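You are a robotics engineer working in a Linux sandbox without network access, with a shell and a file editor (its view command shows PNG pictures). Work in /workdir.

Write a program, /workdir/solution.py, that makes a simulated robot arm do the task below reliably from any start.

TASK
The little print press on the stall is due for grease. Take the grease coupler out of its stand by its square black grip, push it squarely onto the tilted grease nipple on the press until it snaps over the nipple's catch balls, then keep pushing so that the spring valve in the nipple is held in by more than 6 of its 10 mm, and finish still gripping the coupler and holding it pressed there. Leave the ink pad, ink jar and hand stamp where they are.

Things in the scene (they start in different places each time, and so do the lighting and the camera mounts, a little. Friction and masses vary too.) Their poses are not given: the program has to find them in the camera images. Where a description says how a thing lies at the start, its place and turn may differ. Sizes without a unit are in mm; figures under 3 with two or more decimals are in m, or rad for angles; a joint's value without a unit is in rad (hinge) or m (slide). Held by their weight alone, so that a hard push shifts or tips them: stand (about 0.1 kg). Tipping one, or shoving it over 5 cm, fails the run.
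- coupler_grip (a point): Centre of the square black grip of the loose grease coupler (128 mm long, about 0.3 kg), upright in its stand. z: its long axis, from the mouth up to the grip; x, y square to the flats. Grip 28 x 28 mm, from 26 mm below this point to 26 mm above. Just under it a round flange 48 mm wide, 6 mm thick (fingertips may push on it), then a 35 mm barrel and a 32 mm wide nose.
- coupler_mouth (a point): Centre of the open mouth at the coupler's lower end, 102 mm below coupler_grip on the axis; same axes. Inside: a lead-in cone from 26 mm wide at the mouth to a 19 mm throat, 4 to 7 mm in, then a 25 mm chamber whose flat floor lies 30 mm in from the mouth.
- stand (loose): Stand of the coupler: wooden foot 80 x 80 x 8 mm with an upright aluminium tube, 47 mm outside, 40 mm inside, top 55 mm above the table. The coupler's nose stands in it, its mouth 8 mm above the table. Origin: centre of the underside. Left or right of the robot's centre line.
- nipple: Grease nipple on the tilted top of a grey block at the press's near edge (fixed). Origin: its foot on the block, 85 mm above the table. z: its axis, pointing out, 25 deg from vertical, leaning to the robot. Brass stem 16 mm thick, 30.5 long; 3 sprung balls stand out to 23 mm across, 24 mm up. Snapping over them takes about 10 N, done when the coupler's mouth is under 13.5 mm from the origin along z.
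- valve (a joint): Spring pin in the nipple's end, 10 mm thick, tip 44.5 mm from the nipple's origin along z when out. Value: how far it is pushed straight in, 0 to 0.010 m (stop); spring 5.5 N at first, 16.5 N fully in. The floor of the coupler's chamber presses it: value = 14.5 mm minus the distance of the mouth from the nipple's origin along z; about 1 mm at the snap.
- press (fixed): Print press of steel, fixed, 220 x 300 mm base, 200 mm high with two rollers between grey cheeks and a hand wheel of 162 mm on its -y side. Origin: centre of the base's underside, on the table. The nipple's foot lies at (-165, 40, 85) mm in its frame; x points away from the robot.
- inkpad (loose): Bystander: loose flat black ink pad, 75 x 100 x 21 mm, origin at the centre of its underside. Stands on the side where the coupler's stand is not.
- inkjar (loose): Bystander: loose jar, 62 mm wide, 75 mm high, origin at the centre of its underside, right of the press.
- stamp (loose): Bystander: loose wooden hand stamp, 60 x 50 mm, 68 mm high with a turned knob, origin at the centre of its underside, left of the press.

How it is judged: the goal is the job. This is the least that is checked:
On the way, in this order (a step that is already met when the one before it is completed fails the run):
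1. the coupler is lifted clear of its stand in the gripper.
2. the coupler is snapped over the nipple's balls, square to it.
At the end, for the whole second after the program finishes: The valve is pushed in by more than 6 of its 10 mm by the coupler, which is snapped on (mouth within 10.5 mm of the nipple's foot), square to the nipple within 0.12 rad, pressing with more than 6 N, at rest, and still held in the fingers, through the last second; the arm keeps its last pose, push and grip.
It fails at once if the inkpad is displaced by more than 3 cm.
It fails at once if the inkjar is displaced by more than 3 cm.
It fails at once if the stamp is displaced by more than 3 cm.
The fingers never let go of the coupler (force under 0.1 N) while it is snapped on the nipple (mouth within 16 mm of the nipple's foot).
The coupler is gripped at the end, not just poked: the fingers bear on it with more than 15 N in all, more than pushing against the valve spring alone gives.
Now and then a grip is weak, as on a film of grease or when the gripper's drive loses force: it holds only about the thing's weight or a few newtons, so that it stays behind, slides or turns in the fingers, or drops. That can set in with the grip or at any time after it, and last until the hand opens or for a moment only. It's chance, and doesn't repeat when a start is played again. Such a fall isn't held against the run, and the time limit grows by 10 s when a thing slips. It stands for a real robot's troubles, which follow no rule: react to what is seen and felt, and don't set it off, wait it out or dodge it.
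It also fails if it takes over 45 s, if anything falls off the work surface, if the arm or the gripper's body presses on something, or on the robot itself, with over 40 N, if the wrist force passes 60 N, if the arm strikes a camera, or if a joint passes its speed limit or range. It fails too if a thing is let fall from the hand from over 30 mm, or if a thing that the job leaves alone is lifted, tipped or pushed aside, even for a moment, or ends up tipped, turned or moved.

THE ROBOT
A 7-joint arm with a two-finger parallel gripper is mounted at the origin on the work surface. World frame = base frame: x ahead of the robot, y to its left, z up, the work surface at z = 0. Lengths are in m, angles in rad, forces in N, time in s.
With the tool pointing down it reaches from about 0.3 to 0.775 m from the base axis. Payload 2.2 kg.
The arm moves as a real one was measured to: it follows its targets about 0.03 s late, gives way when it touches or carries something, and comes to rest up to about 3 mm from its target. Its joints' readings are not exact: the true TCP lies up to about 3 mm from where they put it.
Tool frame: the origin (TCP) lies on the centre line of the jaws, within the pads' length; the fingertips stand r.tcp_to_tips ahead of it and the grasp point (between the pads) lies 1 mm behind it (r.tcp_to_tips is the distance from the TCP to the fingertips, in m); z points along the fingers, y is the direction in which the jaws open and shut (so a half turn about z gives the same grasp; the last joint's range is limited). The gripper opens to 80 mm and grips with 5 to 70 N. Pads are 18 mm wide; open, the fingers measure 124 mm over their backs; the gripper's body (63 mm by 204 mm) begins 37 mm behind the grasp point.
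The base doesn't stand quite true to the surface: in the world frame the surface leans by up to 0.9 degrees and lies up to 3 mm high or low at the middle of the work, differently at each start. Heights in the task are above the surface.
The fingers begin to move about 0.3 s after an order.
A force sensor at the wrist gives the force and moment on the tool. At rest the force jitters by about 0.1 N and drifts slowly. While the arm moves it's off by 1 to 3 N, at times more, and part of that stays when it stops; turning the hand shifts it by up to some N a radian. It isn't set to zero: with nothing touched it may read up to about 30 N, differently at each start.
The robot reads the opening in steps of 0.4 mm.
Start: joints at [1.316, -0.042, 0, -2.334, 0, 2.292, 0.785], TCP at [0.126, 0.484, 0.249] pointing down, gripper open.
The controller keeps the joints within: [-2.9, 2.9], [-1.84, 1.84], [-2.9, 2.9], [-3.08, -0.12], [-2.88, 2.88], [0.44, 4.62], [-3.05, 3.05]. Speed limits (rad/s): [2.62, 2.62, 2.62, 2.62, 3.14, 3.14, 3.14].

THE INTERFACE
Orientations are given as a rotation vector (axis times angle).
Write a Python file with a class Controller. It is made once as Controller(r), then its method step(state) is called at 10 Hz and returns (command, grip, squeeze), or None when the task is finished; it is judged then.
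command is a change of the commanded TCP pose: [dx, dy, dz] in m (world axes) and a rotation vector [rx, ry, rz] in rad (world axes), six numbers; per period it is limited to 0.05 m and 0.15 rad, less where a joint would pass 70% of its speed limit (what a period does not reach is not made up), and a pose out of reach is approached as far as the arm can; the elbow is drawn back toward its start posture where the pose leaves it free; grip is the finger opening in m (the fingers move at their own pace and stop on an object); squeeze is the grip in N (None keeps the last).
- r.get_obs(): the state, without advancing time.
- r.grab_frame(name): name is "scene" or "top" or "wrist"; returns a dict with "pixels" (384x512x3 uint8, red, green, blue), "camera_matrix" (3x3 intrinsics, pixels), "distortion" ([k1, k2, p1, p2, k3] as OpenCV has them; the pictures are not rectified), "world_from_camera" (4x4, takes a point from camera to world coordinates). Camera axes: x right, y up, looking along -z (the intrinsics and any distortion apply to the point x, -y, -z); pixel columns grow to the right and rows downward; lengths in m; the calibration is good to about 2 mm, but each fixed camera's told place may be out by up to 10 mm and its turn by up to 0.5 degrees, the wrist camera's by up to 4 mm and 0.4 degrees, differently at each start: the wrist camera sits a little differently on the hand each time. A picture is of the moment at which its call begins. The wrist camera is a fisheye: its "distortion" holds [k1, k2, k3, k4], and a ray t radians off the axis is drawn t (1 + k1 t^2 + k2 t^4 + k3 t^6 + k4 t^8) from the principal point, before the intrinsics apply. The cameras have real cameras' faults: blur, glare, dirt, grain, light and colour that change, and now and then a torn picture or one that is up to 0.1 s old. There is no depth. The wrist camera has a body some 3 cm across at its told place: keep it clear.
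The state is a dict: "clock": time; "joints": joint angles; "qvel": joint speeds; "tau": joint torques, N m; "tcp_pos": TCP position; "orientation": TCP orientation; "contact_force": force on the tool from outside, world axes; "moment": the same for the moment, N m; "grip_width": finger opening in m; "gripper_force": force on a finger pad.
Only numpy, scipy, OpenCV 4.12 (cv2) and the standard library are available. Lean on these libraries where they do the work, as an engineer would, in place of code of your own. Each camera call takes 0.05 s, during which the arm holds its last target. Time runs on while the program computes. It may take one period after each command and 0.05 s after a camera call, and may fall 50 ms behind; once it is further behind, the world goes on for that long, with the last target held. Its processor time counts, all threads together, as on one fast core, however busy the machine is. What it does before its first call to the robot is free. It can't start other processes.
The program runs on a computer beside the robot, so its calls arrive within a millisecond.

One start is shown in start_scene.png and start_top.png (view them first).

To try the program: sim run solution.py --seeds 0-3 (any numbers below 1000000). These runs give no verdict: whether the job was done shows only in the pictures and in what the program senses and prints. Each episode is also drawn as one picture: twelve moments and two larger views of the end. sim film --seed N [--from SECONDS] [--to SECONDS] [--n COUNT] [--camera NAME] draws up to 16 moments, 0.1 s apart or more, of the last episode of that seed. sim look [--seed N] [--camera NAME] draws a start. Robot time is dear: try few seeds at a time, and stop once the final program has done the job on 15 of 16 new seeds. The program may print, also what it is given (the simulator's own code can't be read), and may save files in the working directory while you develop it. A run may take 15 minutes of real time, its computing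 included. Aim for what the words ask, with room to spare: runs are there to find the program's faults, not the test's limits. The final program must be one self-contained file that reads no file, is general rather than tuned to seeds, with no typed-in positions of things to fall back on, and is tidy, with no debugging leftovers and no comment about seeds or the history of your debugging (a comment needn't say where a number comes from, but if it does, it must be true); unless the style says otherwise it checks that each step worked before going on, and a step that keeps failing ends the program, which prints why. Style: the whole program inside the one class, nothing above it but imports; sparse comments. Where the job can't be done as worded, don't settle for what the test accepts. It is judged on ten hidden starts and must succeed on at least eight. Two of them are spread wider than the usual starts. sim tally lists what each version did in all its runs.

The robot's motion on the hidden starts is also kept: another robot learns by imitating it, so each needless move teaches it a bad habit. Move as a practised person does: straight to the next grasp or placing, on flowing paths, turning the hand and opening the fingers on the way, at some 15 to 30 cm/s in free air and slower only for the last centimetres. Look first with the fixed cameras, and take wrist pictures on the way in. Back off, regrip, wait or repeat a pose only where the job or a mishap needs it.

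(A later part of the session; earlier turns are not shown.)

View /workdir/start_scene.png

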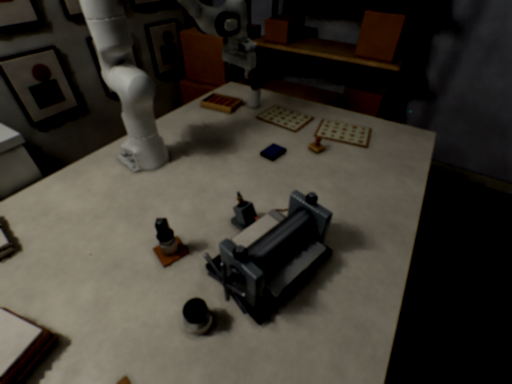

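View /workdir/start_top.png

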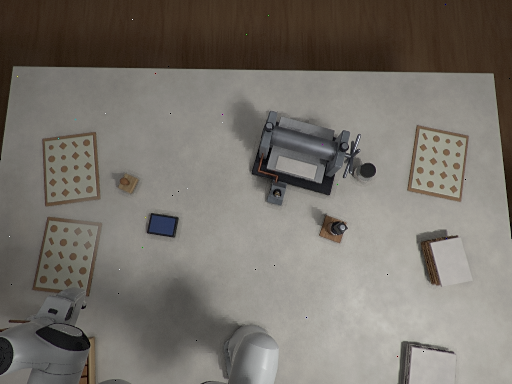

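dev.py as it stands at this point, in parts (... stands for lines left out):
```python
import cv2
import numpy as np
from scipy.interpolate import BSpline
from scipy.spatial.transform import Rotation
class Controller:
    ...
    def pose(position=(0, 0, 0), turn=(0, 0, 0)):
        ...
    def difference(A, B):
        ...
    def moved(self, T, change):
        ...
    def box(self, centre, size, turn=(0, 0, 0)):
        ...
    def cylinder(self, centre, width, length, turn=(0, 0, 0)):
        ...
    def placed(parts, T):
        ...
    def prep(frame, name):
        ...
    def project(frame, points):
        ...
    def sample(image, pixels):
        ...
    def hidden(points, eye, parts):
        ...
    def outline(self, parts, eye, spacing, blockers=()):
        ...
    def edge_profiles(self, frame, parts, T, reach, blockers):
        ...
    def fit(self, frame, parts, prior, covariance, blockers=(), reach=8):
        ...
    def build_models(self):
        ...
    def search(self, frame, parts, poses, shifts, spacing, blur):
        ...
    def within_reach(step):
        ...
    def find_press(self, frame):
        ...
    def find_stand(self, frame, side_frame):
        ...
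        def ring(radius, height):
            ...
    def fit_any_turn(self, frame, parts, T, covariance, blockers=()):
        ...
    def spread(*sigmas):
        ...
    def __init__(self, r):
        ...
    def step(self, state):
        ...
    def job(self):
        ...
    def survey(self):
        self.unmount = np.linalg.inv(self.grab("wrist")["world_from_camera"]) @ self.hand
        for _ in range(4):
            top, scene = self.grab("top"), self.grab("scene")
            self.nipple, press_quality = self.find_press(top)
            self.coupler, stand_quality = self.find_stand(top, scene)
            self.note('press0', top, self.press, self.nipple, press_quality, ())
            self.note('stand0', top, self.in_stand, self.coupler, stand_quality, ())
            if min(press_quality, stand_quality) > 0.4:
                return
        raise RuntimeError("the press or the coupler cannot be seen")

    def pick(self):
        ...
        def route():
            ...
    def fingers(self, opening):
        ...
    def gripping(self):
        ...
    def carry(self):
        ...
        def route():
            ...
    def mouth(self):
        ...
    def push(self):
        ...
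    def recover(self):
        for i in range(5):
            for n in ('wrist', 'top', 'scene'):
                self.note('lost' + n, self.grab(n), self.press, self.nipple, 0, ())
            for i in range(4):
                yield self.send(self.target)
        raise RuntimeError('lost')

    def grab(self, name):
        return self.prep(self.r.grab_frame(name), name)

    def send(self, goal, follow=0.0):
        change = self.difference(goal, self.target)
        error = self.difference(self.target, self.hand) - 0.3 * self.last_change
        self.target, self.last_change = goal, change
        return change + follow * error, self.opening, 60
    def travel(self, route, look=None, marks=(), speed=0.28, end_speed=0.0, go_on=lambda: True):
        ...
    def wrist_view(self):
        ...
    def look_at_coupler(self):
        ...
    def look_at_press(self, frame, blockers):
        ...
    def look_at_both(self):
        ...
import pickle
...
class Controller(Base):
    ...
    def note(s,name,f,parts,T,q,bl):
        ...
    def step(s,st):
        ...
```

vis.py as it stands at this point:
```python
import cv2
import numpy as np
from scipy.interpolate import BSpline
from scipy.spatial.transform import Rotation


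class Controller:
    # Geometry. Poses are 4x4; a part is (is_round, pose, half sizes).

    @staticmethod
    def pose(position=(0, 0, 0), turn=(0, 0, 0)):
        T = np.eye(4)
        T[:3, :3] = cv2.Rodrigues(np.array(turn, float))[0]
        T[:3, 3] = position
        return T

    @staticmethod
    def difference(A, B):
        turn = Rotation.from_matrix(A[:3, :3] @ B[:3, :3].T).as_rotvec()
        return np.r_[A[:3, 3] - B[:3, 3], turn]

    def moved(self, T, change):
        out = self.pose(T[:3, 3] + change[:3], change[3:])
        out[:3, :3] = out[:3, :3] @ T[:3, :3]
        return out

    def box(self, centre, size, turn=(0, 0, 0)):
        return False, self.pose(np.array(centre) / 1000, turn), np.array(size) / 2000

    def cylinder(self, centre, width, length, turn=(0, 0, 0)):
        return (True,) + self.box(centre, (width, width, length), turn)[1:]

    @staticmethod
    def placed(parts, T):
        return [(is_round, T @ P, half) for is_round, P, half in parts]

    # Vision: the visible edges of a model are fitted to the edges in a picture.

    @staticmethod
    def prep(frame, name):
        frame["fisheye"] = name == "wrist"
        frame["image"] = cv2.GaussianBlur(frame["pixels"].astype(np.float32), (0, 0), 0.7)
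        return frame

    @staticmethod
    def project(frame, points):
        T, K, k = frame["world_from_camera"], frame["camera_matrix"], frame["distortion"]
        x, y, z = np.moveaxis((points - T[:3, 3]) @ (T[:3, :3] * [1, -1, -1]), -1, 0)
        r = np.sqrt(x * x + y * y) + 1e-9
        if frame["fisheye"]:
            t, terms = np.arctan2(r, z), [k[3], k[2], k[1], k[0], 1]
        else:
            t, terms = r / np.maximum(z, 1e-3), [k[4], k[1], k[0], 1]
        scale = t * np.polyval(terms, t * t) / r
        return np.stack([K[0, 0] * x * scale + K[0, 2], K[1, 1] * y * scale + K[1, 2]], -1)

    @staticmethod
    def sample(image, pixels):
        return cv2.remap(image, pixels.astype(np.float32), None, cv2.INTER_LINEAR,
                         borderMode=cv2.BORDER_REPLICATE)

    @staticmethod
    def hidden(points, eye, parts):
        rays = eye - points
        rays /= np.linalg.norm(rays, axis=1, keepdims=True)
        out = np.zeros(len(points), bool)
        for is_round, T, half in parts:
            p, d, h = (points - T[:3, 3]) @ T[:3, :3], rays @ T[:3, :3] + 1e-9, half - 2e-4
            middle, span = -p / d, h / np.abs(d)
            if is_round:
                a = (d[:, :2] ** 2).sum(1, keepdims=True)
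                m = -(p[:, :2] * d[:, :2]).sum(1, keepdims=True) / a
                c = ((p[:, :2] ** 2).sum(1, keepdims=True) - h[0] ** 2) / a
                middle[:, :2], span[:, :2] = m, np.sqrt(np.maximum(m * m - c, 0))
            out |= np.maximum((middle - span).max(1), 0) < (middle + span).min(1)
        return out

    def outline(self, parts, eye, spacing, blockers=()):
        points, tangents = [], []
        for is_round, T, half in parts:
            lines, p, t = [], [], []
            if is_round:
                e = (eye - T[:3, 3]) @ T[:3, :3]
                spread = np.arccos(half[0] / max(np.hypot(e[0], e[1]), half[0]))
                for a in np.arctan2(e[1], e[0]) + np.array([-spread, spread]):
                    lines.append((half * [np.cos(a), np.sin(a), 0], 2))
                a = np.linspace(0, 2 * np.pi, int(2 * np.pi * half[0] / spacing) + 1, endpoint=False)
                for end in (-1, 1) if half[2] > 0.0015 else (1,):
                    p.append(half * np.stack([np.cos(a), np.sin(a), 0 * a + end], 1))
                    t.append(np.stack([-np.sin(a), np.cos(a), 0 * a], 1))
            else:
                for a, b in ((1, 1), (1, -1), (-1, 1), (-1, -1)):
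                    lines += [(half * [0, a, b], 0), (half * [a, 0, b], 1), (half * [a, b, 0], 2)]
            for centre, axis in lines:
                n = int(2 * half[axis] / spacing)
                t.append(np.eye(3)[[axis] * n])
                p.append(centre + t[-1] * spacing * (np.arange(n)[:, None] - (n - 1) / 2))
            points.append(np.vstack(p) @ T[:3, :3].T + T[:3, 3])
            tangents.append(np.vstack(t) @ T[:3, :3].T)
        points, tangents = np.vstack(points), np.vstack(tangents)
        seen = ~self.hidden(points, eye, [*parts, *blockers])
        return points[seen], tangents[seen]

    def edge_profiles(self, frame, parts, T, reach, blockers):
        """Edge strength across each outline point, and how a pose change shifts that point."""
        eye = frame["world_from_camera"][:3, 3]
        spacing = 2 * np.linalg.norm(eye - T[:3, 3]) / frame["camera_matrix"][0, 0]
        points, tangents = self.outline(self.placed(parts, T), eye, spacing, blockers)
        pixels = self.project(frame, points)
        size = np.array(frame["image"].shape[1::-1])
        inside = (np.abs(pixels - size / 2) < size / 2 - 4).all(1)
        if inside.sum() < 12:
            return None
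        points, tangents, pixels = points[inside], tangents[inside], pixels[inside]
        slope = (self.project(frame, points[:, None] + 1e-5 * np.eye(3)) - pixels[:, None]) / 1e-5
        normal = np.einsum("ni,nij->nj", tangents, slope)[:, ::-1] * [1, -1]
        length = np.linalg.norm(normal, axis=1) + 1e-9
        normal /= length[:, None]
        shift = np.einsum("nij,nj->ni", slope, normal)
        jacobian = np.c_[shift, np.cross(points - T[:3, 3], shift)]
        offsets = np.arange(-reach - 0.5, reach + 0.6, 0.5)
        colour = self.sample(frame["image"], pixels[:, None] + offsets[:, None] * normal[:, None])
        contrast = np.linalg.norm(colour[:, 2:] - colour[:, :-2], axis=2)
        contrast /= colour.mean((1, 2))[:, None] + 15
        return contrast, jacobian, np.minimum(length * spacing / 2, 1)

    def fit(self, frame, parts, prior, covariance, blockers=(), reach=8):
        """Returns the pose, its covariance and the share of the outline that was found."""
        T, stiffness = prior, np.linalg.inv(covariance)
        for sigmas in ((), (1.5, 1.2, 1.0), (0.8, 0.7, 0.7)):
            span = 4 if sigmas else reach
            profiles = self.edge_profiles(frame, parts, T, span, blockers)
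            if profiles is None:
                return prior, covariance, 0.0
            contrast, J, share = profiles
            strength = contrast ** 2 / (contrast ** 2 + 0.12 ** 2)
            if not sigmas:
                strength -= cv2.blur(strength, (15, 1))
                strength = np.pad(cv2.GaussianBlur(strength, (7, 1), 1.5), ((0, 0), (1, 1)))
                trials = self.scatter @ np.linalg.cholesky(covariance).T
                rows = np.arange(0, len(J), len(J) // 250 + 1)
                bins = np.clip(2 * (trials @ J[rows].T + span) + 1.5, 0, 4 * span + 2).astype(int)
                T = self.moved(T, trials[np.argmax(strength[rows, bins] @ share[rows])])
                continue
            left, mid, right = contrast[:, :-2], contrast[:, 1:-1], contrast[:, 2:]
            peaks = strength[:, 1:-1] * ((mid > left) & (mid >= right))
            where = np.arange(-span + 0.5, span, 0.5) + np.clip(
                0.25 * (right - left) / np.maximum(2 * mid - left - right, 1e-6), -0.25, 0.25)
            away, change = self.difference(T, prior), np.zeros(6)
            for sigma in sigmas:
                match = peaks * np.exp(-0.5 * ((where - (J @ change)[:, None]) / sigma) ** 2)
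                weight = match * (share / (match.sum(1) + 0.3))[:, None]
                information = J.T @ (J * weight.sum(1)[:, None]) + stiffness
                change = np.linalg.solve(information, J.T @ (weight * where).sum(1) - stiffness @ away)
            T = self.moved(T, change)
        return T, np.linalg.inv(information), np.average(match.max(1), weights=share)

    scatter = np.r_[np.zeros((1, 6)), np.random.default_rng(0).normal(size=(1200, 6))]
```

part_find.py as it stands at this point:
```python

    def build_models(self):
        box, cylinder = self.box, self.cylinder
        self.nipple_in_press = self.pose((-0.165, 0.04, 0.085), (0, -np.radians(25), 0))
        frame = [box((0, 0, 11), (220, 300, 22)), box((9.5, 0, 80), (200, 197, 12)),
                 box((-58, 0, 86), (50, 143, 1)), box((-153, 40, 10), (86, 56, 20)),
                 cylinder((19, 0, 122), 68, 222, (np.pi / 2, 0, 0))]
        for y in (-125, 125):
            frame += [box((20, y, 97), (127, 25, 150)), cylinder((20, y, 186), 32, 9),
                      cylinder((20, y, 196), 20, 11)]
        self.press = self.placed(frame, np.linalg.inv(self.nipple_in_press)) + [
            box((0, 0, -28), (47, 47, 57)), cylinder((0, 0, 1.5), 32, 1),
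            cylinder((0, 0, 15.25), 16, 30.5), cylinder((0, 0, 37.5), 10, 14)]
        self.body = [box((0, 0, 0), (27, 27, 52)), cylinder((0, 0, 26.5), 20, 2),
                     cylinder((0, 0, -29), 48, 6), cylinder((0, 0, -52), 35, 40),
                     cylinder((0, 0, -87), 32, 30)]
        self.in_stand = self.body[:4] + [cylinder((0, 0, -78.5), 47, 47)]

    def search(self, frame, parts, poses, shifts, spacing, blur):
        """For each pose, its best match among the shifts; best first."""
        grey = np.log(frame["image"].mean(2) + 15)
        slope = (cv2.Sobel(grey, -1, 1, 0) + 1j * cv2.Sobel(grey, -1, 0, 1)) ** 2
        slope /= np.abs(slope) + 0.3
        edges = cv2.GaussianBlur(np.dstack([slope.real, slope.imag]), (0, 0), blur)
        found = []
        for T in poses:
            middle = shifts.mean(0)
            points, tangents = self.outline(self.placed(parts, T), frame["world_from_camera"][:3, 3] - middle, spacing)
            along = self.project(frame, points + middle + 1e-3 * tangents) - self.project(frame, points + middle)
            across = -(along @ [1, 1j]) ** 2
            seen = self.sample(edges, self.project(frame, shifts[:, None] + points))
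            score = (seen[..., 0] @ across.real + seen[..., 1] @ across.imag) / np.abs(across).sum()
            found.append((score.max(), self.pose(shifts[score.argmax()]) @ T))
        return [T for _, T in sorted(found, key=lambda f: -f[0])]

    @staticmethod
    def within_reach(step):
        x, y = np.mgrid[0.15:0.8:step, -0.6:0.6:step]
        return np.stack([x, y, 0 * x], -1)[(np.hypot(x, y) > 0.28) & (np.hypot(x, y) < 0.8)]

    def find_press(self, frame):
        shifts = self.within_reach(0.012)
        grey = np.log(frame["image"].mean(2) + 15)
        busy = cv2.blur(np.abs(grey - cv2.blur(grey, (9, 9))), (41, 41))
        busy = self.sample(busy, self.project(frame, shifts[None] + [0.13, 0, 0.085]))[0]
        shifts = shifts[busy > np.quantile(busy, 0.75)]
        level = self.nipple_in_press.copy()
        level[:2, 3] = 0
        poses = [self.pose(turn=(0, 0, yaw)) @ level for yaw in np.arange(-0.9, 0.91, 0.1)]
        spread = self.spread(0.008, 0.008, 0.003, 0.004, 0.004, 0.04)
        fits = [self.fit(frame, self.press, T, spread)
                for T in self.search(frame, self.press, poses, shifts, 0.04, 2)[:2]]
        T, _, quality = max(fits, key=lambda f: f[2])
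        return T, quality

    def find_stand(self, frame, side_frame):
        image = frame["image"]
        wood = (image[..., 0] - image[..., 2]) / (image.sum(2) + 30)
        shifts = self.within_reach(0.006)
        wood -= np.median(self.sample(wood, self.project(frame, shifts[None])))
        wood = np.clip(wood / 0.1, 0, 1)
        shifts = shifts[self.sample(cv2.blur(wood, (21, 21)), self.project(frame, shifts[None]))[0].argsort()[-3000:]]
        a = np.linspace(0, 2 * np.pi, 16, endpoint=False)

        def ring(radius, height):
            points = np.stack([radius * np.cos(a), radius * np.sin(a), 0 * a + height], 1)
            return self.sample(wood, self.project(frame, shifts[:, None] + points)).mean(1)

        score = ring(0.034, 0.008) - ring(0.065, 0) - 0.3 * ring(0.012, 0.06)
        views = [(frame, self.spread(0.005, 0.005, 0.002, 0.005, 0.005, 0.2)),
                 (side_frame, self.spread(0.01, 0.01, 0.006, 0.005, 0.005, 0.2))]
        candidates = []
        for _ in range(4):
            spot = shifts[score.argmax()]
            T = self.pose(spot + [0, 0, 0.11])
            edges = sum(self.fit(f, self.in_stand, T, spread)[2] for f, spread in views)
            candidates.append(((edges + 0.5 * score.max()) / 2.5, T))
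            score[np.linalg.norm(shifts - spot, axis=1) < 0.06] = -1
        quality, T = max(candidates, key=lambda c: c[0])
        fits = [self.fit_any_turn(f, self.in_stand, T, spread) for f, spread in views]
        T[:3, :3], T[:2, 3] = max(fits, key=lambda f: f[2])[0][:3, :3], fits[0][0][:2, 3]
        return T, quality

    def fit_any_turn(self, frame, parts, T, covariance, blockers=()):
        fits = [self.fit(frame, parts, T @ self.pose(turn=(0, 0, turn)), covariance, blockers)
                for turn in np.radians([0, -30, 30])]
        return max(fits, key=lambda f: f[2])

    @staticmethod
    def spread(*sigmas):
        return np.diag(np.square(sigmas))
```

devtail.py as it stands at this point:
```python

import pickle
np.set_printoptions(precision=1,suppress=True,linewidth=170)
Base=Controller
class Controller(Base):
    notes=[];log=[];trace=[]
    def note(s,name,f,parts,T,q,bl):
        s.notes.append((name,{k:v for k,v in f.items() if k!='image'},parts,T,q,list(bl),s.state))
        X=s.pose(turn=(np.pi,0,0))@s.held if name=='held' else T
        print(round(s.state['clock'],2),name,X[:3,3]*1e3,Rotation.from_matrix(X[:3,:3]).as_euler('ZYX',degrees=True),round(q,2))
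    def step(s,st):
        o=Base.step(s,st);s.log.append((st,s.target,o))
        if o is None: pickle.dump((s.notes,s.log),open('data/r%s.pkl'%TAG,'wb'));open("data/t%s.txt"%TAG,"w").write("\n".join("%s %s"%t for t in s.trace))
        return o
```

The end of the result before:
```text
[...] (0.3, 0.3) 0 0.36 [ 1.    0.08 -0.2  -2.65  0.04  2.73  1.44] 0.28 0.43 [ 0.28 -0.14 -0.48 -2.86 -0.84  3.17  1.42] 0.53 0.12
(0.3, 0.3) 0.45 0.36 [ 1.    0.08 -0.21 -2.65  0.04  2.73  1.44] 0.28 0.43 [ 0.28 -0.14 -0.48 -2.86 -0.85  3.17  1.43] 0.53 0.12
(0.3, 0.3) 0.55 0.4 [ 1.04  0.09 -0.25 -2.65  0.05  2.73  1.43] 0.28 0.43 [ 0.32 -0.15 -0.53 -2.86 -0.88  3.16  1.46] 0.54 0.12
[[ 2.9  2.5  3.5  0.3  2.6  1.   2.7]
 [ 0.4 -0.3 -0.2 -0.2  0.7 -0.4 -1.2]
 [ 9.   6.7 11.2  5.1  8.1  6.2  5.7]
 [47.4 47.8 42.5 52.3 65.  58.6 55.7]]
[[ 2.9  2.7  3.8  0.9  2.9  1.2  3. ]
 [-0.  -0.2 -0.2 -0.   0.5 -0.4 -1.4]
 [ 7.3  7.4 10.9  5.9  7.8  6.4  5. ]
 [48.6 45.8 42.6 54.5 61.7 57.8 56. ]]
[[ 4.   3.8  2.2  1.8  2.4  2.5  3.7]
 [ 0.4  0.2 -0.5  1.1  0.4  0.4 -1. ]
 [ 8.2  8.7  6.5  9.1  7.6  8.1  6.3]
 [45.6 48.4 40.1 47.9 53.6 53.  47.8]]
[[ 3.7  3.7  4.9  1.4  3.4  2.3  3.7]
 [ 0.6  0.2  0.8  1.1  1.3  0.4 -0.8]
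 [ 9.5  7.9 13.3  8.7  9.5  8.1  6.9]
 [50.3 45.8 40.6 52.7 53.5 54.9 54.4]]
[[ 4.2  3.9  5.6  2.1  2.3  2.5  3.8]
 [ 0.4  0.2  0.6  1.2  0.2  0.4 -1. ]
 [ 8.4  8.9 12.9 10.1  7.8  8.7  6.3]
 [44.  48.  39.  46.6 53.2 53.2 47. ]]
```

```bash
cd /workdir; cat > head.py <<'E'
import cv2
import numpy as np
from scipy.interpolate import BSpline
from scipy.spatial.transform import Rotation


class Controller:
    """Takes the grease coupler from its stand, snaps it on the nipple and holds the valve in."""

    MOUTH = np.array([0, 0, -0.102, 1])
    SQUEEZE = 60
    PUSH = 23

    def __init__(self, r):
        cv2.setNumThreads(1)
        self.r = r
        self.build_models()
        self.flip = self.pose(turn=(np.pi, 0, 0))
        self.scatter = np.r_[np.zeros((1, 6)), np.random.default_rng(0).normal(size=(1200, 6))]
        self.opening = 0.08
        self.last_change = np.zeros(6)
        self.forces = []
        self.weak_steps = 0
        self.held = None
        self.lying = False
        self.script = self.job()

    def step(self, state):
        self.state = state
        self.hand = self.pose(state["tcp_pos"], state["orientation"])
        self.forces = self.forces[-7:] + [np.array(state["contact_force"])]
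        self.weak_steps = self.weak_steps + 1 if state["gripper_force"] < 15 else 0
        try:
            return next(self.script, None)
        except RuntimeError as reason:
            print("Stopped:", reason)
            return None

    # The job. Each stage yields commands and returns what went wrong, if anything.

    def job(self):
        self.target = self.hand
        self.survey()
        for attempt in range(4):
            if attempt:
                yield from self.recover()
            trouble = (yield from self.pick()) or (yield from self.carry()) or (yield from self.couple())
            if not trouble:
                print("Done: the coupler is snapped on and holds the valve in.")
                return
            print("Trouble:", trouble)
        raise RuntimeError(trouble)

    def survey(self):
        self.unmount = np.linalg.inv(self.grab("wrist")["world_from_camera"]) @ self.hand
        for _ in range(5):
            top, scene = self.grab("top"), self.grab("scene")
            self.nipple, press_match = self.find_press(top)
            self.coupler, stand_match = self.find_stand(top, scene)
            self.stand = self.coupler
            if min(press_match, stand_match) > 0.38:
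                return
        raise RuntimeError("the press or the coupler cannot be seen")

    def pick(self):
        start = self.target
        across, above = np.hypot(*(start - self.coupler)[:2, 3]), (start - self.coupler)[2, 3]
        if self.lying:
            # Leaning toward the grip's end leaves the hand fairly upright at the nipple.
            grasp = self.pose(turn=(0, np.radians(55), 0)) @ self.flip
            heights = (0.22, 0.05, 0)
        else:
            ahead = self.coupler[:2, 3] + 2 * self.nipple[:2, 0] if across > 0.05 else start[:2, 0]
            self.coupler = max((self.coupler @ self.pose(turn=(0, 0, k * np.pi / 2)) for k in range(4)),
                               key=lambda T: T[:2, 0] @ ahead)
            grasp = self.flip
            heights = [h for h in (0.13, 0.04) if across > 0.05 or h < above] + [0]

        def route():
            poses = [self.pose((0, 0, h)) @ self.coupler @ grasp for h in heights]
            if across > 0.5:
                # A long reach bows outward so that the elbow need not fold.
                middle = (self.coordinates(start) + self.coordinates(poses[0])) / 2
                middle[:2] *= 0.54 / np.hypot(*middle[:2])
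                poses.insert(0, self.hand_at(middle))
            return poses

        def unobstructed(left):
            if left < 0.008:
                self.opening = 0
            return not self.bumped()

        self.opening, self.best_match = 0.06, 0.4
        if not (yield from self.travel(route, unobstructed, self.look_at_coupler, (0.115, 0.075, 0.045))):
            return "the hand met something on its way to the grip"
        yield from self.fingers(0)
        if self.weak_steps or not 0.024 < self.state["grip_width"] < (0.042 if self.lying else 0.031):
            return "the fingers did not close firmly on the grip"
        frame, hand, blockers = self.wrist_view()
        spread = self.spread(0.002, 0.002, 0.002, 0.004, 0.004, 0.03)
        self.coupler, _ = self.fit(frame, self.body if self.lying else self.in_stand, self.coupler, spread, blockers)
        if not self.lying:
            self.stand = self.coupler
        self.held = np.linalg.inv(hand) @ self.coupler
        self.held[:3, :3] = grasp[:3, :3].T
        self.first_held, self.held_match = self.held, 0.4
        self.look_at_press(frame, blockers + self.placed(self.body, self.coupler))

    def carry(self):
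        start = self.target

        def route():
            lift = [self.pose((0, 0, h)) @ start for h in (0.03, 0.25 - start[2, 3])]
            return lift + [self.over_nipple(h) for h in (0.1, 0.065, 0.05)]

        if not (yield from self.travel(route, lambda left: self.secure(), self.look_at_both,
                                       (0.28, 0.15, 0.06, 0.03, 0.012), end_speed=0.04)):
            return "the coupler slipped on the way"

    def couple(self):
        zero, skew = np.mean(self.forces[-2:], 0), np.zeros(3)
        for _ in range(5):
            firm = yield from self.push(zero, skew)
            if not self.in_fingers():
                return "the coupler left the fingers"
            self.look_at_both()
            skew = np.cross((self.hand @ self.held)[:3, 2], self.nipple[:3, 2])
            mouth = self.mouth()
            if mouth[2] < 0.016 and np.hypot(*mouth[:2]) < 0.012:
                if firm and np.linalg.norm(skew) < 0.07:
                    return None
            elif not self.secure():
                return "the coupler slipped at the nipple"
            else:
                yield from self.withdraw()
                self.look_at_both()
                yield from self.travel(lambda: [self.over_nipple(0.05)], end_speed=0.02)
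                zero, skew = np.mean(self.forces[-2:], 0), np.zeros(3)
        raise RuntimeError("the coupler could not be held firmly and squarely on the nipple")

    def push(self, zero, skew):
        """Pushes along the nipple, giving way sideways, until the coupler stands firm."""
        axes, depths = self.nipple[:3, :3], []
        for _ in range(50):
            if not self.in_fingers() or self.weak_steps > 2 and self.mouth()[2] > 0.023:
                return False
            force = (self.forces[-1] - zero) @ axes
            depths = depths[-3:] + [self.hand[:3, 3] @ axes[:, 2]]
            still = len(depths) == 4 and np.ptp(depths) < 0.0003 and not skew.any()
            if still and abs(force[2] - self.PUSH) < 3 and not self.weak_steps:
                return True
            aside = np.clip((force[:2] - np.clip(force[:2], -2, 2)) * 1e-4, -0.001, 0.001)
            # Once snapped on it cannot be regripped, so a weak grip must not snap it.
            wanted = 0 if self.weak_steps and self.mouth()[2] > 0.023 else self.PUSH
            down = np.clip((wanted - force[2]) * 1.7e-4, -0.002, 0.004)
            turn = np.clip(skew, -0.012, 0.012)
            skew = skew - turn
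            lever = self.hand[:3, 3] - (self.hand @ self.held @ self.MOUTH)[:3]
            yield self.send(self.moved(self.target, np.r_[axes @ [*aside, -down] + np.cross(turn, lever), turn]))
        return False

    def withdraw(self):
        back = self.pose(self.nipple[:3, 2] * (0.065 - self.mouth()[2])) @ self.target
        yield from self.travel(lambda: [back])

    def recover(self):
        if self.held is not None and self.in_fingers():
            yield from self.put_back()
        returned = self.held is not None and self.in_fingers()
        if self.bumped():
            yield self.send(self.pose((0, 0, 0.008)) @ self.target)
        self.held = None
        yield from self.fingers(0.06)
        if returned and self.find_in_stand():
            return
        yield from self.rise(0.17)
        if self.find_in_stand():
            return
        yield from self.rise(0.23)
        yield from self.find_fallen()

    def put_back(self):
        def over_stand(h):
            return self.pose((0, 0, h)) @ self.stand @ np.linalg.inv(self.held)

        def in_tube():
            mouth = np.linalg.inv(self.stand) @ self.hand @ self.held @ self.MOUTH - self.MOUTH
            return mouth[2] < 0.036 and np.hypot(*mouth[:2]) < 0.012

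        def go_on(left):
            return self.in_fingers() and not self.bumped()

        if np.linalg.norm(self.mouth()) < 0.06:
            yield from self.withdraw()
        self.look_at_stand()
        for _ in range(3):
            if not in_tube():
                yield from self.travel(lambda: [over_stand(0.1), over_stand(0.06)], lambda left: self.in_fingers(),
                                       self.look_at_stand, (0.12, 0.05, 0.025, 0.012), 0.2, 0.02)
            yield from self.travel(lambda: [over_stand(0.003)], go_on, speed=0.05)
            self.look_at_stand()
            if in_tube() or not self.in_fingers():
                return
        raise RuntimeError("the coupler does not go back into its stand")

    def rise(self, height):
        if self.target[2, 3] < height - 0.01:
            goal = self.pose((0, 0, height - self.target[2, 3])) @ self.target
            yield from self.travel(lambda: [goal])

    def over_nipple(self, height):
        return self.nipple @ self.pose((0, 0, height - self.MOUTH[2])) @ np.linalg.inv(self.held)

    def mouth(self):
        return (np.linalg.inv(self.nipple) @ self.hand @ self.held @ self.MOUTH)[:3]

    def in_fingers(self):
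        return self.state["grip_width"] > 0.024

    def secure(self):
        slip = self.difference(self.held, self.first_held)
        return (self.in_fingers() and self.weak_steps < 3
                and np.linalg.norm(slip[:3]) < 0.013 and np.linalg.norm(slip[3:]) < 0.15)

    def bumped(self):
        return np.linalg.norm(self.forces[-1] - np.median(self.forces, 0)) > 11

    # Motion

    def send(self, goal, follow=0.0):
        """Commands a pose; follow is the share of the arm's tracking error that is made up."""
        change = self.difference(goal, self.target)
        error = self.difference(self.target, self.hand) - 0.3 * self.last_change
        self.target, self.last_change = goal, change
        return change + follow * error, self.opening, self.SQUEEZE

    def fingers(self, opening):
        self.opening = opening
        for _ in range(14):
            yield self.send(self.target)
            if self.state["grip_width"] > opening - 0.005 if opening else self.state["gripper_force"] > 40:
                return

    def travel(self, route, go_on=lambda left: True, look=None, marks=(), speed=0.28, end_speed=0.0):
        """Follows a spline shaped by route(), looking when the way left falls below each mark."""
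        start = self.coordinates(self.target)
        scale = np.array([1, 1, 1, 0.25, 0.25, 0.25])
        grid = np.linspace(0, 1, 200)
        points, done, v = None, 0.0, 0.0
        while done < 1:
            wanted = np.array([start] + [self.coordinates(T) for T in route()])
            if points is None:
                points = wanted
            points = points + np.clip(0.6 * (wanted - points), -0.012 / scale, 0.012 / scale)
            degree = min(2, len(points) - 1)
            path = BSpline(np.pad(np.linspace(0, 1, len(points) - degree + 1), degree, "edge"), points, degree)
            steps = np.linalg.norm((np.diff(path(grid), axis=0) * scale).reshape(-1, 2, 3), axis=2).max(1)
            length = np.r_[0, np.cumsum(steps)]
            at = np.interp(done, grid, length)
            left = length[-1] - at
            if marks and left < marks[0]:
                marks = [m for m in marks if m <= left]
                look()
            if not go_on(left):
                return False
            v = min(speed, v + 0.06, np.hypot(end_speed, np.sqrt(0.36 * left)), 0.03 + end_speed + 1.6 * left)
            done = np.interp(at + 0.1 * v, length, grid)
            yield self.send(self.hand_at(path(done)), 0.25)
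        return True

    def coordinates(self, hand):
        """Position, yaw, pitch and roll, with the yaw inside the last joint's range."""
        yaw, pitch, roll = Rotation.from_matrix((hand @ self.flip)[:3, :3]).as_euler("ZYX")
        return np.r_[hand[:3, 3], (yaw - self.least_yaw) % (2 * np.pi) + self.least_yaw, pitch, roll]

    def hand_at(self, coordinates):
        return self.pose(coordinates[:3], Rotation.from_euler("ZYX", coordinates[3:]).as_rotvec()) @ self.flip

    # Looking with the wrist camera

    def wrist_view(self):
        frame = self.grab("wrist")
        hand = frame["world_from_camera"] @ self.unmount
        y = 500 * self.state["grip_width"] + 9
        parts = [self.box((0, 0, -80), (42, 206, 72))]
        for side in (-1, 1):
            parts += [self.box((0, side * y, -18), (21, 19, 56)), self.box((0, side * (y + 8), -30), (24, 20, 36))]
        return frame, hand, self.placed(parts, hand)

    def look_at_coupler(self):
        frame, _, blockers = self.wrist_view()
        if self.lying:
            spread = self.spread(0.005, 0.005, 0.0015, 0.002, 0.002, 0.05)
            T, match = self.fit(frame, self.body, self.coupler, spread, blockers)
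        else:
            spread = self.spread(0.006, 0.006, 0.0012, 0.002, 0.002, 0.2)
            T, match = self.fit_any_turn(frame, self.in_stand, self.coupler, spread, blockers)
        # A blurred picture gives the place but not the turn.
        if match < self.best_match - 0.06:
            T = self.pose(T[:3, 3] - self.coupler[:3, 3]) @ self.coupler
        if match > 0.25:
            self.coupler, self.best_match = T, max(match, self.best_match)

    def look_at_press(self, frame, blockers):
        spread = self.spread(0.006, 0.006, 0.004, 0.004, 0.004, 0.01)
        T, match = self.fit(frame, self.press, self.nipple, spread, blockers)
        if match > 0.33:
            self.nipple = T

    def look_in_hand(self):
        frame, hand, blockers = self.wrist_view()
        axes = np.kron(np.eye(2), (hand @ self.held)[:3, :3])
        spread = axes @ self.spread(0.002, 0.0015, 0.004, 0.003, 0.04, 0.005) @ axes.T
        T, match = self.fit(frame, self.body, hand @ self.held, spread, blockers)
        if match < 0.8 * self.held_match:
            slips = [self.pose(turn=(0, turn, 0)) @ self.held @ self.pose((0, 0, slide))
                     for turn in (-0.3, -0.15, 0, 0.15, 0.3) for slide in (-0.02, -0.006, 0.008)]
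            other = self.best(self.fit(frame, self.body, hand @ slip, spread, blockers) for slip in slips)
            if other[1] > match + 0.05:
                T, match = other
        if match > 0.6 * self.held_match:
            self.held, self.held_match = np.linalg.inv(hand) @ T, max(match, 0.95 * self.held_match)
        return frame, blockers + self.placed(self.body, hand @ self.held)

    def look_at_both(self):
        self.look_at_press(*self.look_in_hand())

    def look_at_stand(self):
        frame, blockers = self.look_in_hand()
        if np.hypot(*(self.hand - self.stand)[:2, 3]) < 0.03:
            spread = self.spread(0.0015, 0.0015, 0.0003, 0.001, 0.001, 0.001)
            T, match = self.fit(frame, self.tube, self.stand, spread, blockers)
            if match > 0.4:
                self.stand = T

    # Finding things

    def find_in_stand(self):
        frame, _, blockers = self.wrist_view()
        spread = self.spread(0.004, 0.004, 0.002, 0.015, 0.015, 0.2)
        T, match = self.fit_any_turn(frame, self.in_stand, self.stand, spread, blockers)
        _, grip_match = self.fit(frame, self.in_stand[:3], T, spread / 100, blockers)
        if min(match, grip_match) < 0.33:
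            return False
        self.coupler, self.lying, self.body[0] = T, False, self.in_stand[0]
        return True

    def find_fallen(self):
        previous = None
        for _ in range(10):
            T, match = self.find_lying()
            if match > 0.3 and previous is not None and np.linalg.norm((T - previous)[:3, 3]) < 0.006:
                self.coupler, self.lying = T, True
                heading = np.arctan2(-T[1, 2], -T[0, 2])
                limit = np.arctan2(T[1, 3], T[0, 3]) - 2.3
                self.least_yaw = ((heading - limit) % (2 * np.pi) + limit) / 2 - np.pi
                return
            previous = T
            yield self.send(self.target)
        raise RuntimeError("the fallen coupler cannot be found lying still")

    def find_lying(self):
        wrist, _, blockers = self.wrist_view()
        top = self.grab("top")
        blockers += self.placed(self.press, self.nipple)
        shifts = self.within_reach(0.007)
        x, y, _ = ((shifts - self.nipple[:3, 3]) @ (self.nipple @ np.linalg.inv(self.nipple_in_press))[:3, :3]).T
        shifts = shifts[((x < 0.05) | (np.abs(y + 0.04) > 0.16)) & (np.hypot(*(shifts - self.hand[:3, 3]).T[:2]) < 0.35)]
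        # It rests on its flange and its nose.
        rest = self.pose((0, 0, 0.0275), (0, -np.pi / 2 + 0.114, 0))
        poses = [self.pose(turn=(0, 0, a)) @ rest for a in np.radians(np.arange(0, 360, 12))]
        spread = self.spread(0.007, 0.007, 0.002, 0.01, 0.01, 0.08)
        fits = []
        for frame in (wrist, top):
            grey = np.log(frame["image"].mean(2) + 15)
            dark = cv2.blur(grey, (5, 5)) - cv2.blur(grey, (41, 41))
            dark = self.sample(dark, self.project(frame, shifts[None] + rest[:3, 3]))[0]
            for T in self.search(frame, self.body, poses, shifts[dark.argsort()[:500]], 0.007, 1.2)[:3]:
                T, match = self.fit(wrist, self.body, T, spread, blockers)
                fits.append((T, match + 0.5 * self.fit(top, self.body, T, spread)[1]))
        T, _ = self.best(fits)
        grips = [self.placed(self.in_stand[:1], self.pose(turn=(0, 0, a))) for a in np.radians([0, 22, 45, 68])]
        T, match, grip = self.best((*self.fit(wrist, g + self.body[1:], T, spread / 4, blockers), g) for g in grips)
        self.body[:1] = grip
        return T, match
E
python3 - <<'E'
import re
h=open('head.py').read().replace("        self.lying = False\n        self.script","        self.lying = False\n        self.least_yaw = -np.pi\n        self.script")
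v=open('vis.py').read();f=open('part_find.py').read()
v=v[v.index('    # Geometry'):v.index('\n    scatter =')]
geo,vis=v[:v.index('    # Vision')],v[v.index('    # Vision'):]
geo=geo.replace("a part is (is_round, pose, half sizes).","a part is (is_round, pose, half sizes), built from millimetres.")
vis=vis.replace('''    @staticmethod
    def prep(frame, name):
''','''    def grab(self, name):
        frame = dict(self.r.grab_frame(name))
''').replace("return prior, covariance, 0.0","return prior, 0.0").replace("T, np.linalg.inv(information), np","T, np").replace("Returns the pose, its covariance and the share of the outline that was found.","Returns the pose and how well its outline matches, from 0 to 1.")
models=f[:f.index('\n    def search')].replace('(27, 27, 52)','(27.5, 27.5, 52)').replace("        self.in_stand = self.body[:4] + [cylinder((0, 0, -78.5), 47, 47)]","        self.tube = [cylinder((0, 0, -78.5), 47, 47), cylinder((0, 0, -55.4), 40, 1)]\n        self.in_stand = self.body[:4] + self.tube[:1]")
search=f[f.index('\n    def search'):f.index('\n    @staticmethod\n    def within')]
find=f[f.index('\n    @staticmethod\n    def within'):f.index('\n    def fit_any_turn')]
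find=find.replace('''        fits = [self.fit(frame, self.press, T, spread)
                for T in self.search(frame, self.press, poses, shifts, 0.04, 2)[:2]]
        T, _, quality = max(fits, key=lambda f: f[2])
        return T, quality
''','''        return self.best(self.fit(frame, self.press, T, spread)
                         for T in self.search(frame, self.press, poses, shifts, 0.04, 2)[:2])
''').replace("spread)[2] for","spread)[1] for").replace("(((edges + 0.5 * score.max()) / 2.5, T))","((T, (edges + 0.5 * score.max()) / 2.5))").replace("quality, T = max(candidates, key=lambda c: c[0])","T, match = self.best(candidates)").replace("max(fits, key=lambda f: f[2])[0]","self.best(fits)[0]").replace("return T, quality","return T, match")
tail='''
    def fit_any_turn(self, frame, parts, prior, covariance, blockers=()):
        T, match = self.best(self.fit(frame, parts, prior @ self.pose(turn=(0, 0, turn)), covariance, blockers)
                             for turn in np.radians([0, -30, 30]))
        quarters = np.round(self.difference(prior, T)[5] / (np.pi / 2))
        return T @ self.pose(turn=(0, 0, quarters * np.pi / 2)), match

    @staticmethod
    def best(fits):
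        return max(fits, key=lambda fit: fit[1])

    @staticmethod
    def spread(*sigmas):
        return np.diag(np.square(sigmas))
'''
open('solution.py','w').write(h+find+'\n'+vis+search+tail+'\n'+geo.rstrip()+'\n'+models)
E
cat > devtail.py <<'E'

import pickle,sys
np.set_printoptions(precision=1,suppress=True,linewidth=170)
Base=Controller
class Controller(Base):
    notes=[];log=[];fits=[];phase='';n=0;seen={}
    def fit(s,f,parts,prior,cov,blockers=(),reach=8):
        T,q=Base.fit(s,f,parts,prior,cov,blockers,reach);s.fits.append((f,list(parts),T,q,list(blockers)));return T,q
    def step(s,st):
        s.n+=1;s.true=st
        o=fault(s,st);s.log.append((st,s.target,o))
        if o is None:
            pickle.dump((s.notes,s.log),open('data/r%s.pkl'%TAG,'wb'))
            if s.held is not None and hasattr(s,'z'):print('END mouth',s.mouth()*1e3,'force',(s.forces[-1]-s.z)@s.nipple[:3,:3],'skew %.3f'%np.linalg.norm(np.cross((s.hand@s.held)[:3,2],s.nipple[:3,2])),'grip %.0f'%st['gripper_force'])
        return o
    def push(s,z,k):
        s.z=z;i=len(s.log);r=yield from Base.push(s,z,k)
        a=s.nipple[:3,2];print('PUSH',' '.join('%.0f:%.0f'%((l[0]['tcp_pos']-s.hand[:3,3])@a*1e3+4.5,(l[0]['contact_force']-z)@a)+'w'*int(l[0]['gripper_force']<45) for l in s.log[i+4:]));return r
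def wrap(name):
    def m(s,*a):
        s.fits=[];o=getattr(Base,name)(s,*a)
        F=s.fits[-4:] if name=='find_lying' else [x for x in s.fits if len(x[1])==2] if name=='look_at_stand' else s.fits
        if F:
            f,p,T,q,bl=max(F,key=lambda x:x[3]);s.notes.append((name,{k:v for k,v in f.items() if k!='image'},p,T,q,bl,s.state))
            X=s.flip@s.held if name=='look_in_hand' else T
            print('.',round(s.state['clock'],2),name,X[:3,3]*1e3,Rotation.from_matrix(X[:3,:3]).as_euler('ZYX',degrees=True),round(q,2),len(F),round(o[1],2) if name in('find_stand',) else [round(x[3],2) for x in F] if name=='find_in_stand' else '')
        return o
    setattr(Controller,name,m)
for n in 'find_press find_stand look_at_coupler look_at_press look_in_hand look_at_stand find_in_stand find_lying'.split():wrap(n)
def wrap2(name):
    def m(s):
        s.seen[name]=s.seen.get(name,0)+1;s.phase=name+str(s.seen[name]);s.n=0;print('.',round(s.state['clock'],2),s.phase,s.state['joints']);return (yield from getattr(Base,name)(s))
    setattr(Controller,name,m)
for n in 'pick carry couple recover'.split():wrap2(n)
def fault(s,st):
    k=FAULT.split(':')
    on=len(k)>1 and s.phase==k[1] and s.n>=int(k[2])
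    if on and k[0]=='weak':st={**st,'gripper_force':3.}
    if on and k[0]=='miss' and s.n==int(k[2]):s.kick=3
    o=Base.step(s,st)
    if o and getattr(s,'kick',0):s.kick-=1;o=(o[0]+[0,.004,0,0,0,0],)+o[1:]
    if o and on and k[0]=='soft':o=(o[0],o[1],5 if s.n<int(k[3]) else 60)
    if o and on and k[0]=='drop':
        o=(o[0],.05,60)
        if st['grip_width']>.04:s.in_fingers=lambda:False
    if s.phase=='pick2':s.__dict__.pop('in_fingers',0)
    return o
E
cat > go.sh <<'E'
for s in "$@"; do (cat solution.py devtail.py; echo "TAG=$s;FAULT='$F'") > dev.py; sim run dev.py --seeds $s > data/o$s.txt; if [ -n "$V" ]; then cat data/o$s.txt; else grep -v "printed\|1 run\|^    \. " data/o$s.txt; fi; done
E
bash go.sh 2 6 8 9; V=1 F=weak:carry1:14 bash go.sh 10
```

```text
seed 2: ran (15.57 s, 0.37 s of it while the program computed)
  peaks (forces smoothed over 0.04 s; joint_speed as a share of its limit): {'wrist_N': 33.3, 'joint_speed': 0.66}
    PUSH 29:0 26:0 23:8 20:6 17:-1 13:8 11:10 9:12 8:14 6:16 5:27 5:26 5:17 5:17 5:36 5:18 5:16 5:32 5:23 5:17 5:25 5:31 5:16 5:17 5:35 5:17 5:17 5:35 5:18 5:17 5:34 5:19 5:16 5:33 5:20 5:16 5:31 5:24 5:17 5:24 5:30 5:16 5:17 5:37 5:17 5:17
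    PUSH 5:20 5:18
    Done: the coupler is snapped on and holds the valve in.
    END mouth [ 1.2 -2.   8.4] force [-2.   0.3 25. ] skew 0.013 grip 60
seed 2 drawn, picture: /workdir/pics/film_17_2.png
seed 6: ran (9.9 s, 0.35 s of it while the program computed)
  peaks (forces smoothed over 0.04 s; joint_speed as a share of its limit): {'wrist_N': 21.17, 'joint_speed': 0.34}
    PUSH 31:0 28:-0 24:5 22:8 20:4 15:-3 12:8 10:10 9:12 7:14 6:15 5:16 5:21 5:22 5:23
    Done: the coupler is snapped on and holds the valve in.
    END mouth [ 1.  -0.1  7.9] force [-3.6 -0.5 22.9] skew 0.002 grip 60
seed 6 drawn, picture: /workdir/pics/film_18_6.png
seed 8: ran (9.36 s, 0.31 s of it while the program computed)
  peaks (forces smoothed over 0.04 s; joint_speed as a share of its limit): {'wrist_N': 25.08, 'joint_speed': 0.36}
    PUSH 31:-0 27:0 24:5 22:8 19:2 14:5 11:8 10:10 8:12 6:14 5:16 5:23 4:26 4:25
    Done: the coupler is snapped on and holds the valve in.
    END mouth [2.2 0.8 7.3] force [-3.5  0.6 22. ] skew 0.015 grip 59
seed 8 drawn, picture: /workdir/pics/film_19_8.png
seed 9: ran (9.8 s, 0.35 s of it while the program computed)
  peaks (forces smoothed over 0.04 s; joint_speed as a share of its limit): {'wrist_N': 23.2, 'joint_speed': 0.32}
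    PUSH 29:0 26:0 23:8 21:8 18:-0 13:7 11:9 10:11 9:12 7:14 6:15 5:16 5:21 4:25 4:26
    Done: the coupler is snapped on and holds the valve in.
    END mouth [ 2.8 -0.   9.2] force [-4.4  1.2 24.1] skew 0.009 grip 59
seed 9 drawn, picture: /workdir/pics/film_20_9.png
seed 10: ran (17.77 s, 0.37 s of it while the program computed)
  peaks (forces smoothed over 0.04 s; joint_speed as a share of its limit): {'wrist_N': 23.02, 'joint_speed': 0.37}
  printed:
    . 0.0 find_press [593.9  64.2  80.4] [-12.4 -24.7  -0.1] 0.6 2 
    . 0.0 find_stand [ 386.2 -169.1  109.9] [-3.5 -0.  -0. ] 0.7 14 0.64
    . 0.0 pick1 [ 1.3 -0.   0.  -2.3  0.   2.3  0.8]
    . 3.52 look_at_coupler [ 384.4 -169.4  109.3] [-1.6  0.  -0. ] 0.39 3 
    . 3.77 look_at_coupler [ 383.1 -168.2  107.1] [-4.6  0.  -0. ] 0.56 3 
    . 4.02 look_at_coupler [ 381.9 -168.6  105.7] [-3.2  0.   0. ] 0.57 3 
    . 5.27 look_at_press [591.3  65.1  83.1] [-12.  -24.8  -0.1] 0.54 1 
    . 5.27 carry1 [-0.1  0.1 -0.3 -2.7  0.1  2.8  0.4]
    . 6.12 look_in_hand [-1.2  0.7  1.7] [ 0.   0.2 -0.1] 0.55 1 
    . 6.12 look_at_press [592.2  64.9  81.7] [-11.7 -24.8  -0.2] 0.34 1 
    . 6.67 look_in_hand [-1.2  0.7  2.3] [-0.   0.3 -0.2] 0.55 1 
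    . 6.67 look_at_press [593.4  66.4  77.5] [-11.9 -25.    0.2] 0.39 1 
    Trouble: the coupler slipped on the way
    . 7.02 recover1 [-0.1 -0.2  0.2 -2.6 -0.2  2.8  1.3]
    . 7.02 look_in_hand [-1.2  0.8  2.2] [-0.1  0.4 -0.3] 0.55 1 
    . 7.97 look_in_hand [-1.6  0.7  1.4] [-0.1  0.3 -0.3] 0.56 1 
    . 8.42 look_in_hand [-1.8  0.9  2.5] [-0.2 -1.1 -0.3] 0.53 1 
    . 8.67 look_in_hand [-1.8  0.8  2.3] [-0.2 -1.3 -0.3] 0.54 1 
    . 8.67 look_at_stand [ 383.7 -167.   106.7] [-3.3  0.  -0. ] 0.46 1 
    . 8.92 look_in_hand [-1.4  1.   3.1] [-0.3 -0.7 -0.2] 0.55 1 
    . 8.92 look_at_stand [ 382.9 -167.4  106.7] [-3.3  0.  -0. ] 0.64 1 
    . 10.37 look_in_hand [-0.6  1.   2.6] [-0.3  0.8 -0.2] 0.53 1 
    . 10.37 look_at_stand [ 381.7 -167.9  106.7] [-3.3  0.  -0. ] 0.61 1 
    . 11.12 find_in_stand [ 381.3 -168.5  106.2] [-3.1  0.   0.3] 0.65 4 [np.float64(0.62), np.float64(0.43), np.float64(0.49), np.float64(0.65)]
    . 11.12 pick2 [-0.3  0.1 -0.1 -2.7  0.   2.7  0.4]
    . 11.12 look_at_coupler [ 381.2 -168.4  106.3] [-3.2 -0.2  0.3] 0.63 3 
    . 11.92 look_at_press [593.9  69.6  80.4] [-11.5 -25.    0.3] 0.53 1 
    . 11.92 carry2 [-0.3  0.1 -0.1 -2.7  0.   2.8  0.4]
    . 12.77 look_in_hand [-0.6  0.8 -0.2] [ 0.   0.  -0.1] 0.54 1 
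    . 12.77 look_at_press [591.7  63.8  81.3] [-11.8 -25.    0.2] 0.34 1 
    . 13.32 look_in_hand [-0.6  0.8 -0.2] [-0.   0.1 -0.2] 0.57 1 
    . 13.32 look_at_press [593.3  65.8  77.1] [-11.9 -25.1   0.4] 0.4 1 
    . 13.77 look_in_hand [-0.4  0.9 -0. ] [-0.1  0.  -0.2] 0.55 1 
    . 13.77 look_at_press [593.5  66.9  76.5] [-12.  -25.1   0.4] 0.5 1 
    . 14.02 look_in_hand [-0.6  0.8 -0.5] [-0.2 -0.2 -0.3] 0.54 1 
    . 14.02 look_at_press [593.3  66.9  75.6] [-11.9 -25.    0.4] 0.54 1 
    . 14.27 look_in_hand [-0.4  0.9 -0.1] [-0.2 -0.1 -0.4] 0.53 1 
    . 14.27 look_at_press [593.3  67.1  76.1] [-12.  -24.9   0.5] 0.56 1 
    . 14.52 couple1 [-0.3  0.   0.4 -2.5 -0.6  2.9  1.6]
    PUSH 32:-0 28:0 25:0 22:9 20:6 16:-2 12:8 11:10 10:11 8:13 6:15 5:16 5:20 5:22 4:25
    . 16.42 look_in_hand [-0.3  0.9  0.1] [-0.3  0.4 -0.4] 0.53 1 
    . 16.42 look_at_press [592.6  66.5  76.8] [-12.  -24.8   0.7] 0.55 1 
    Done: the coupler is snapped on and holds the valve in.
    END mouth [1.5 0.2 6.8] force [-4.7 -2.7 23.7] skew 0.011 grip 60
seed 10 drawn, picture: /workdir/pics/film_21_10.png
1 run
```

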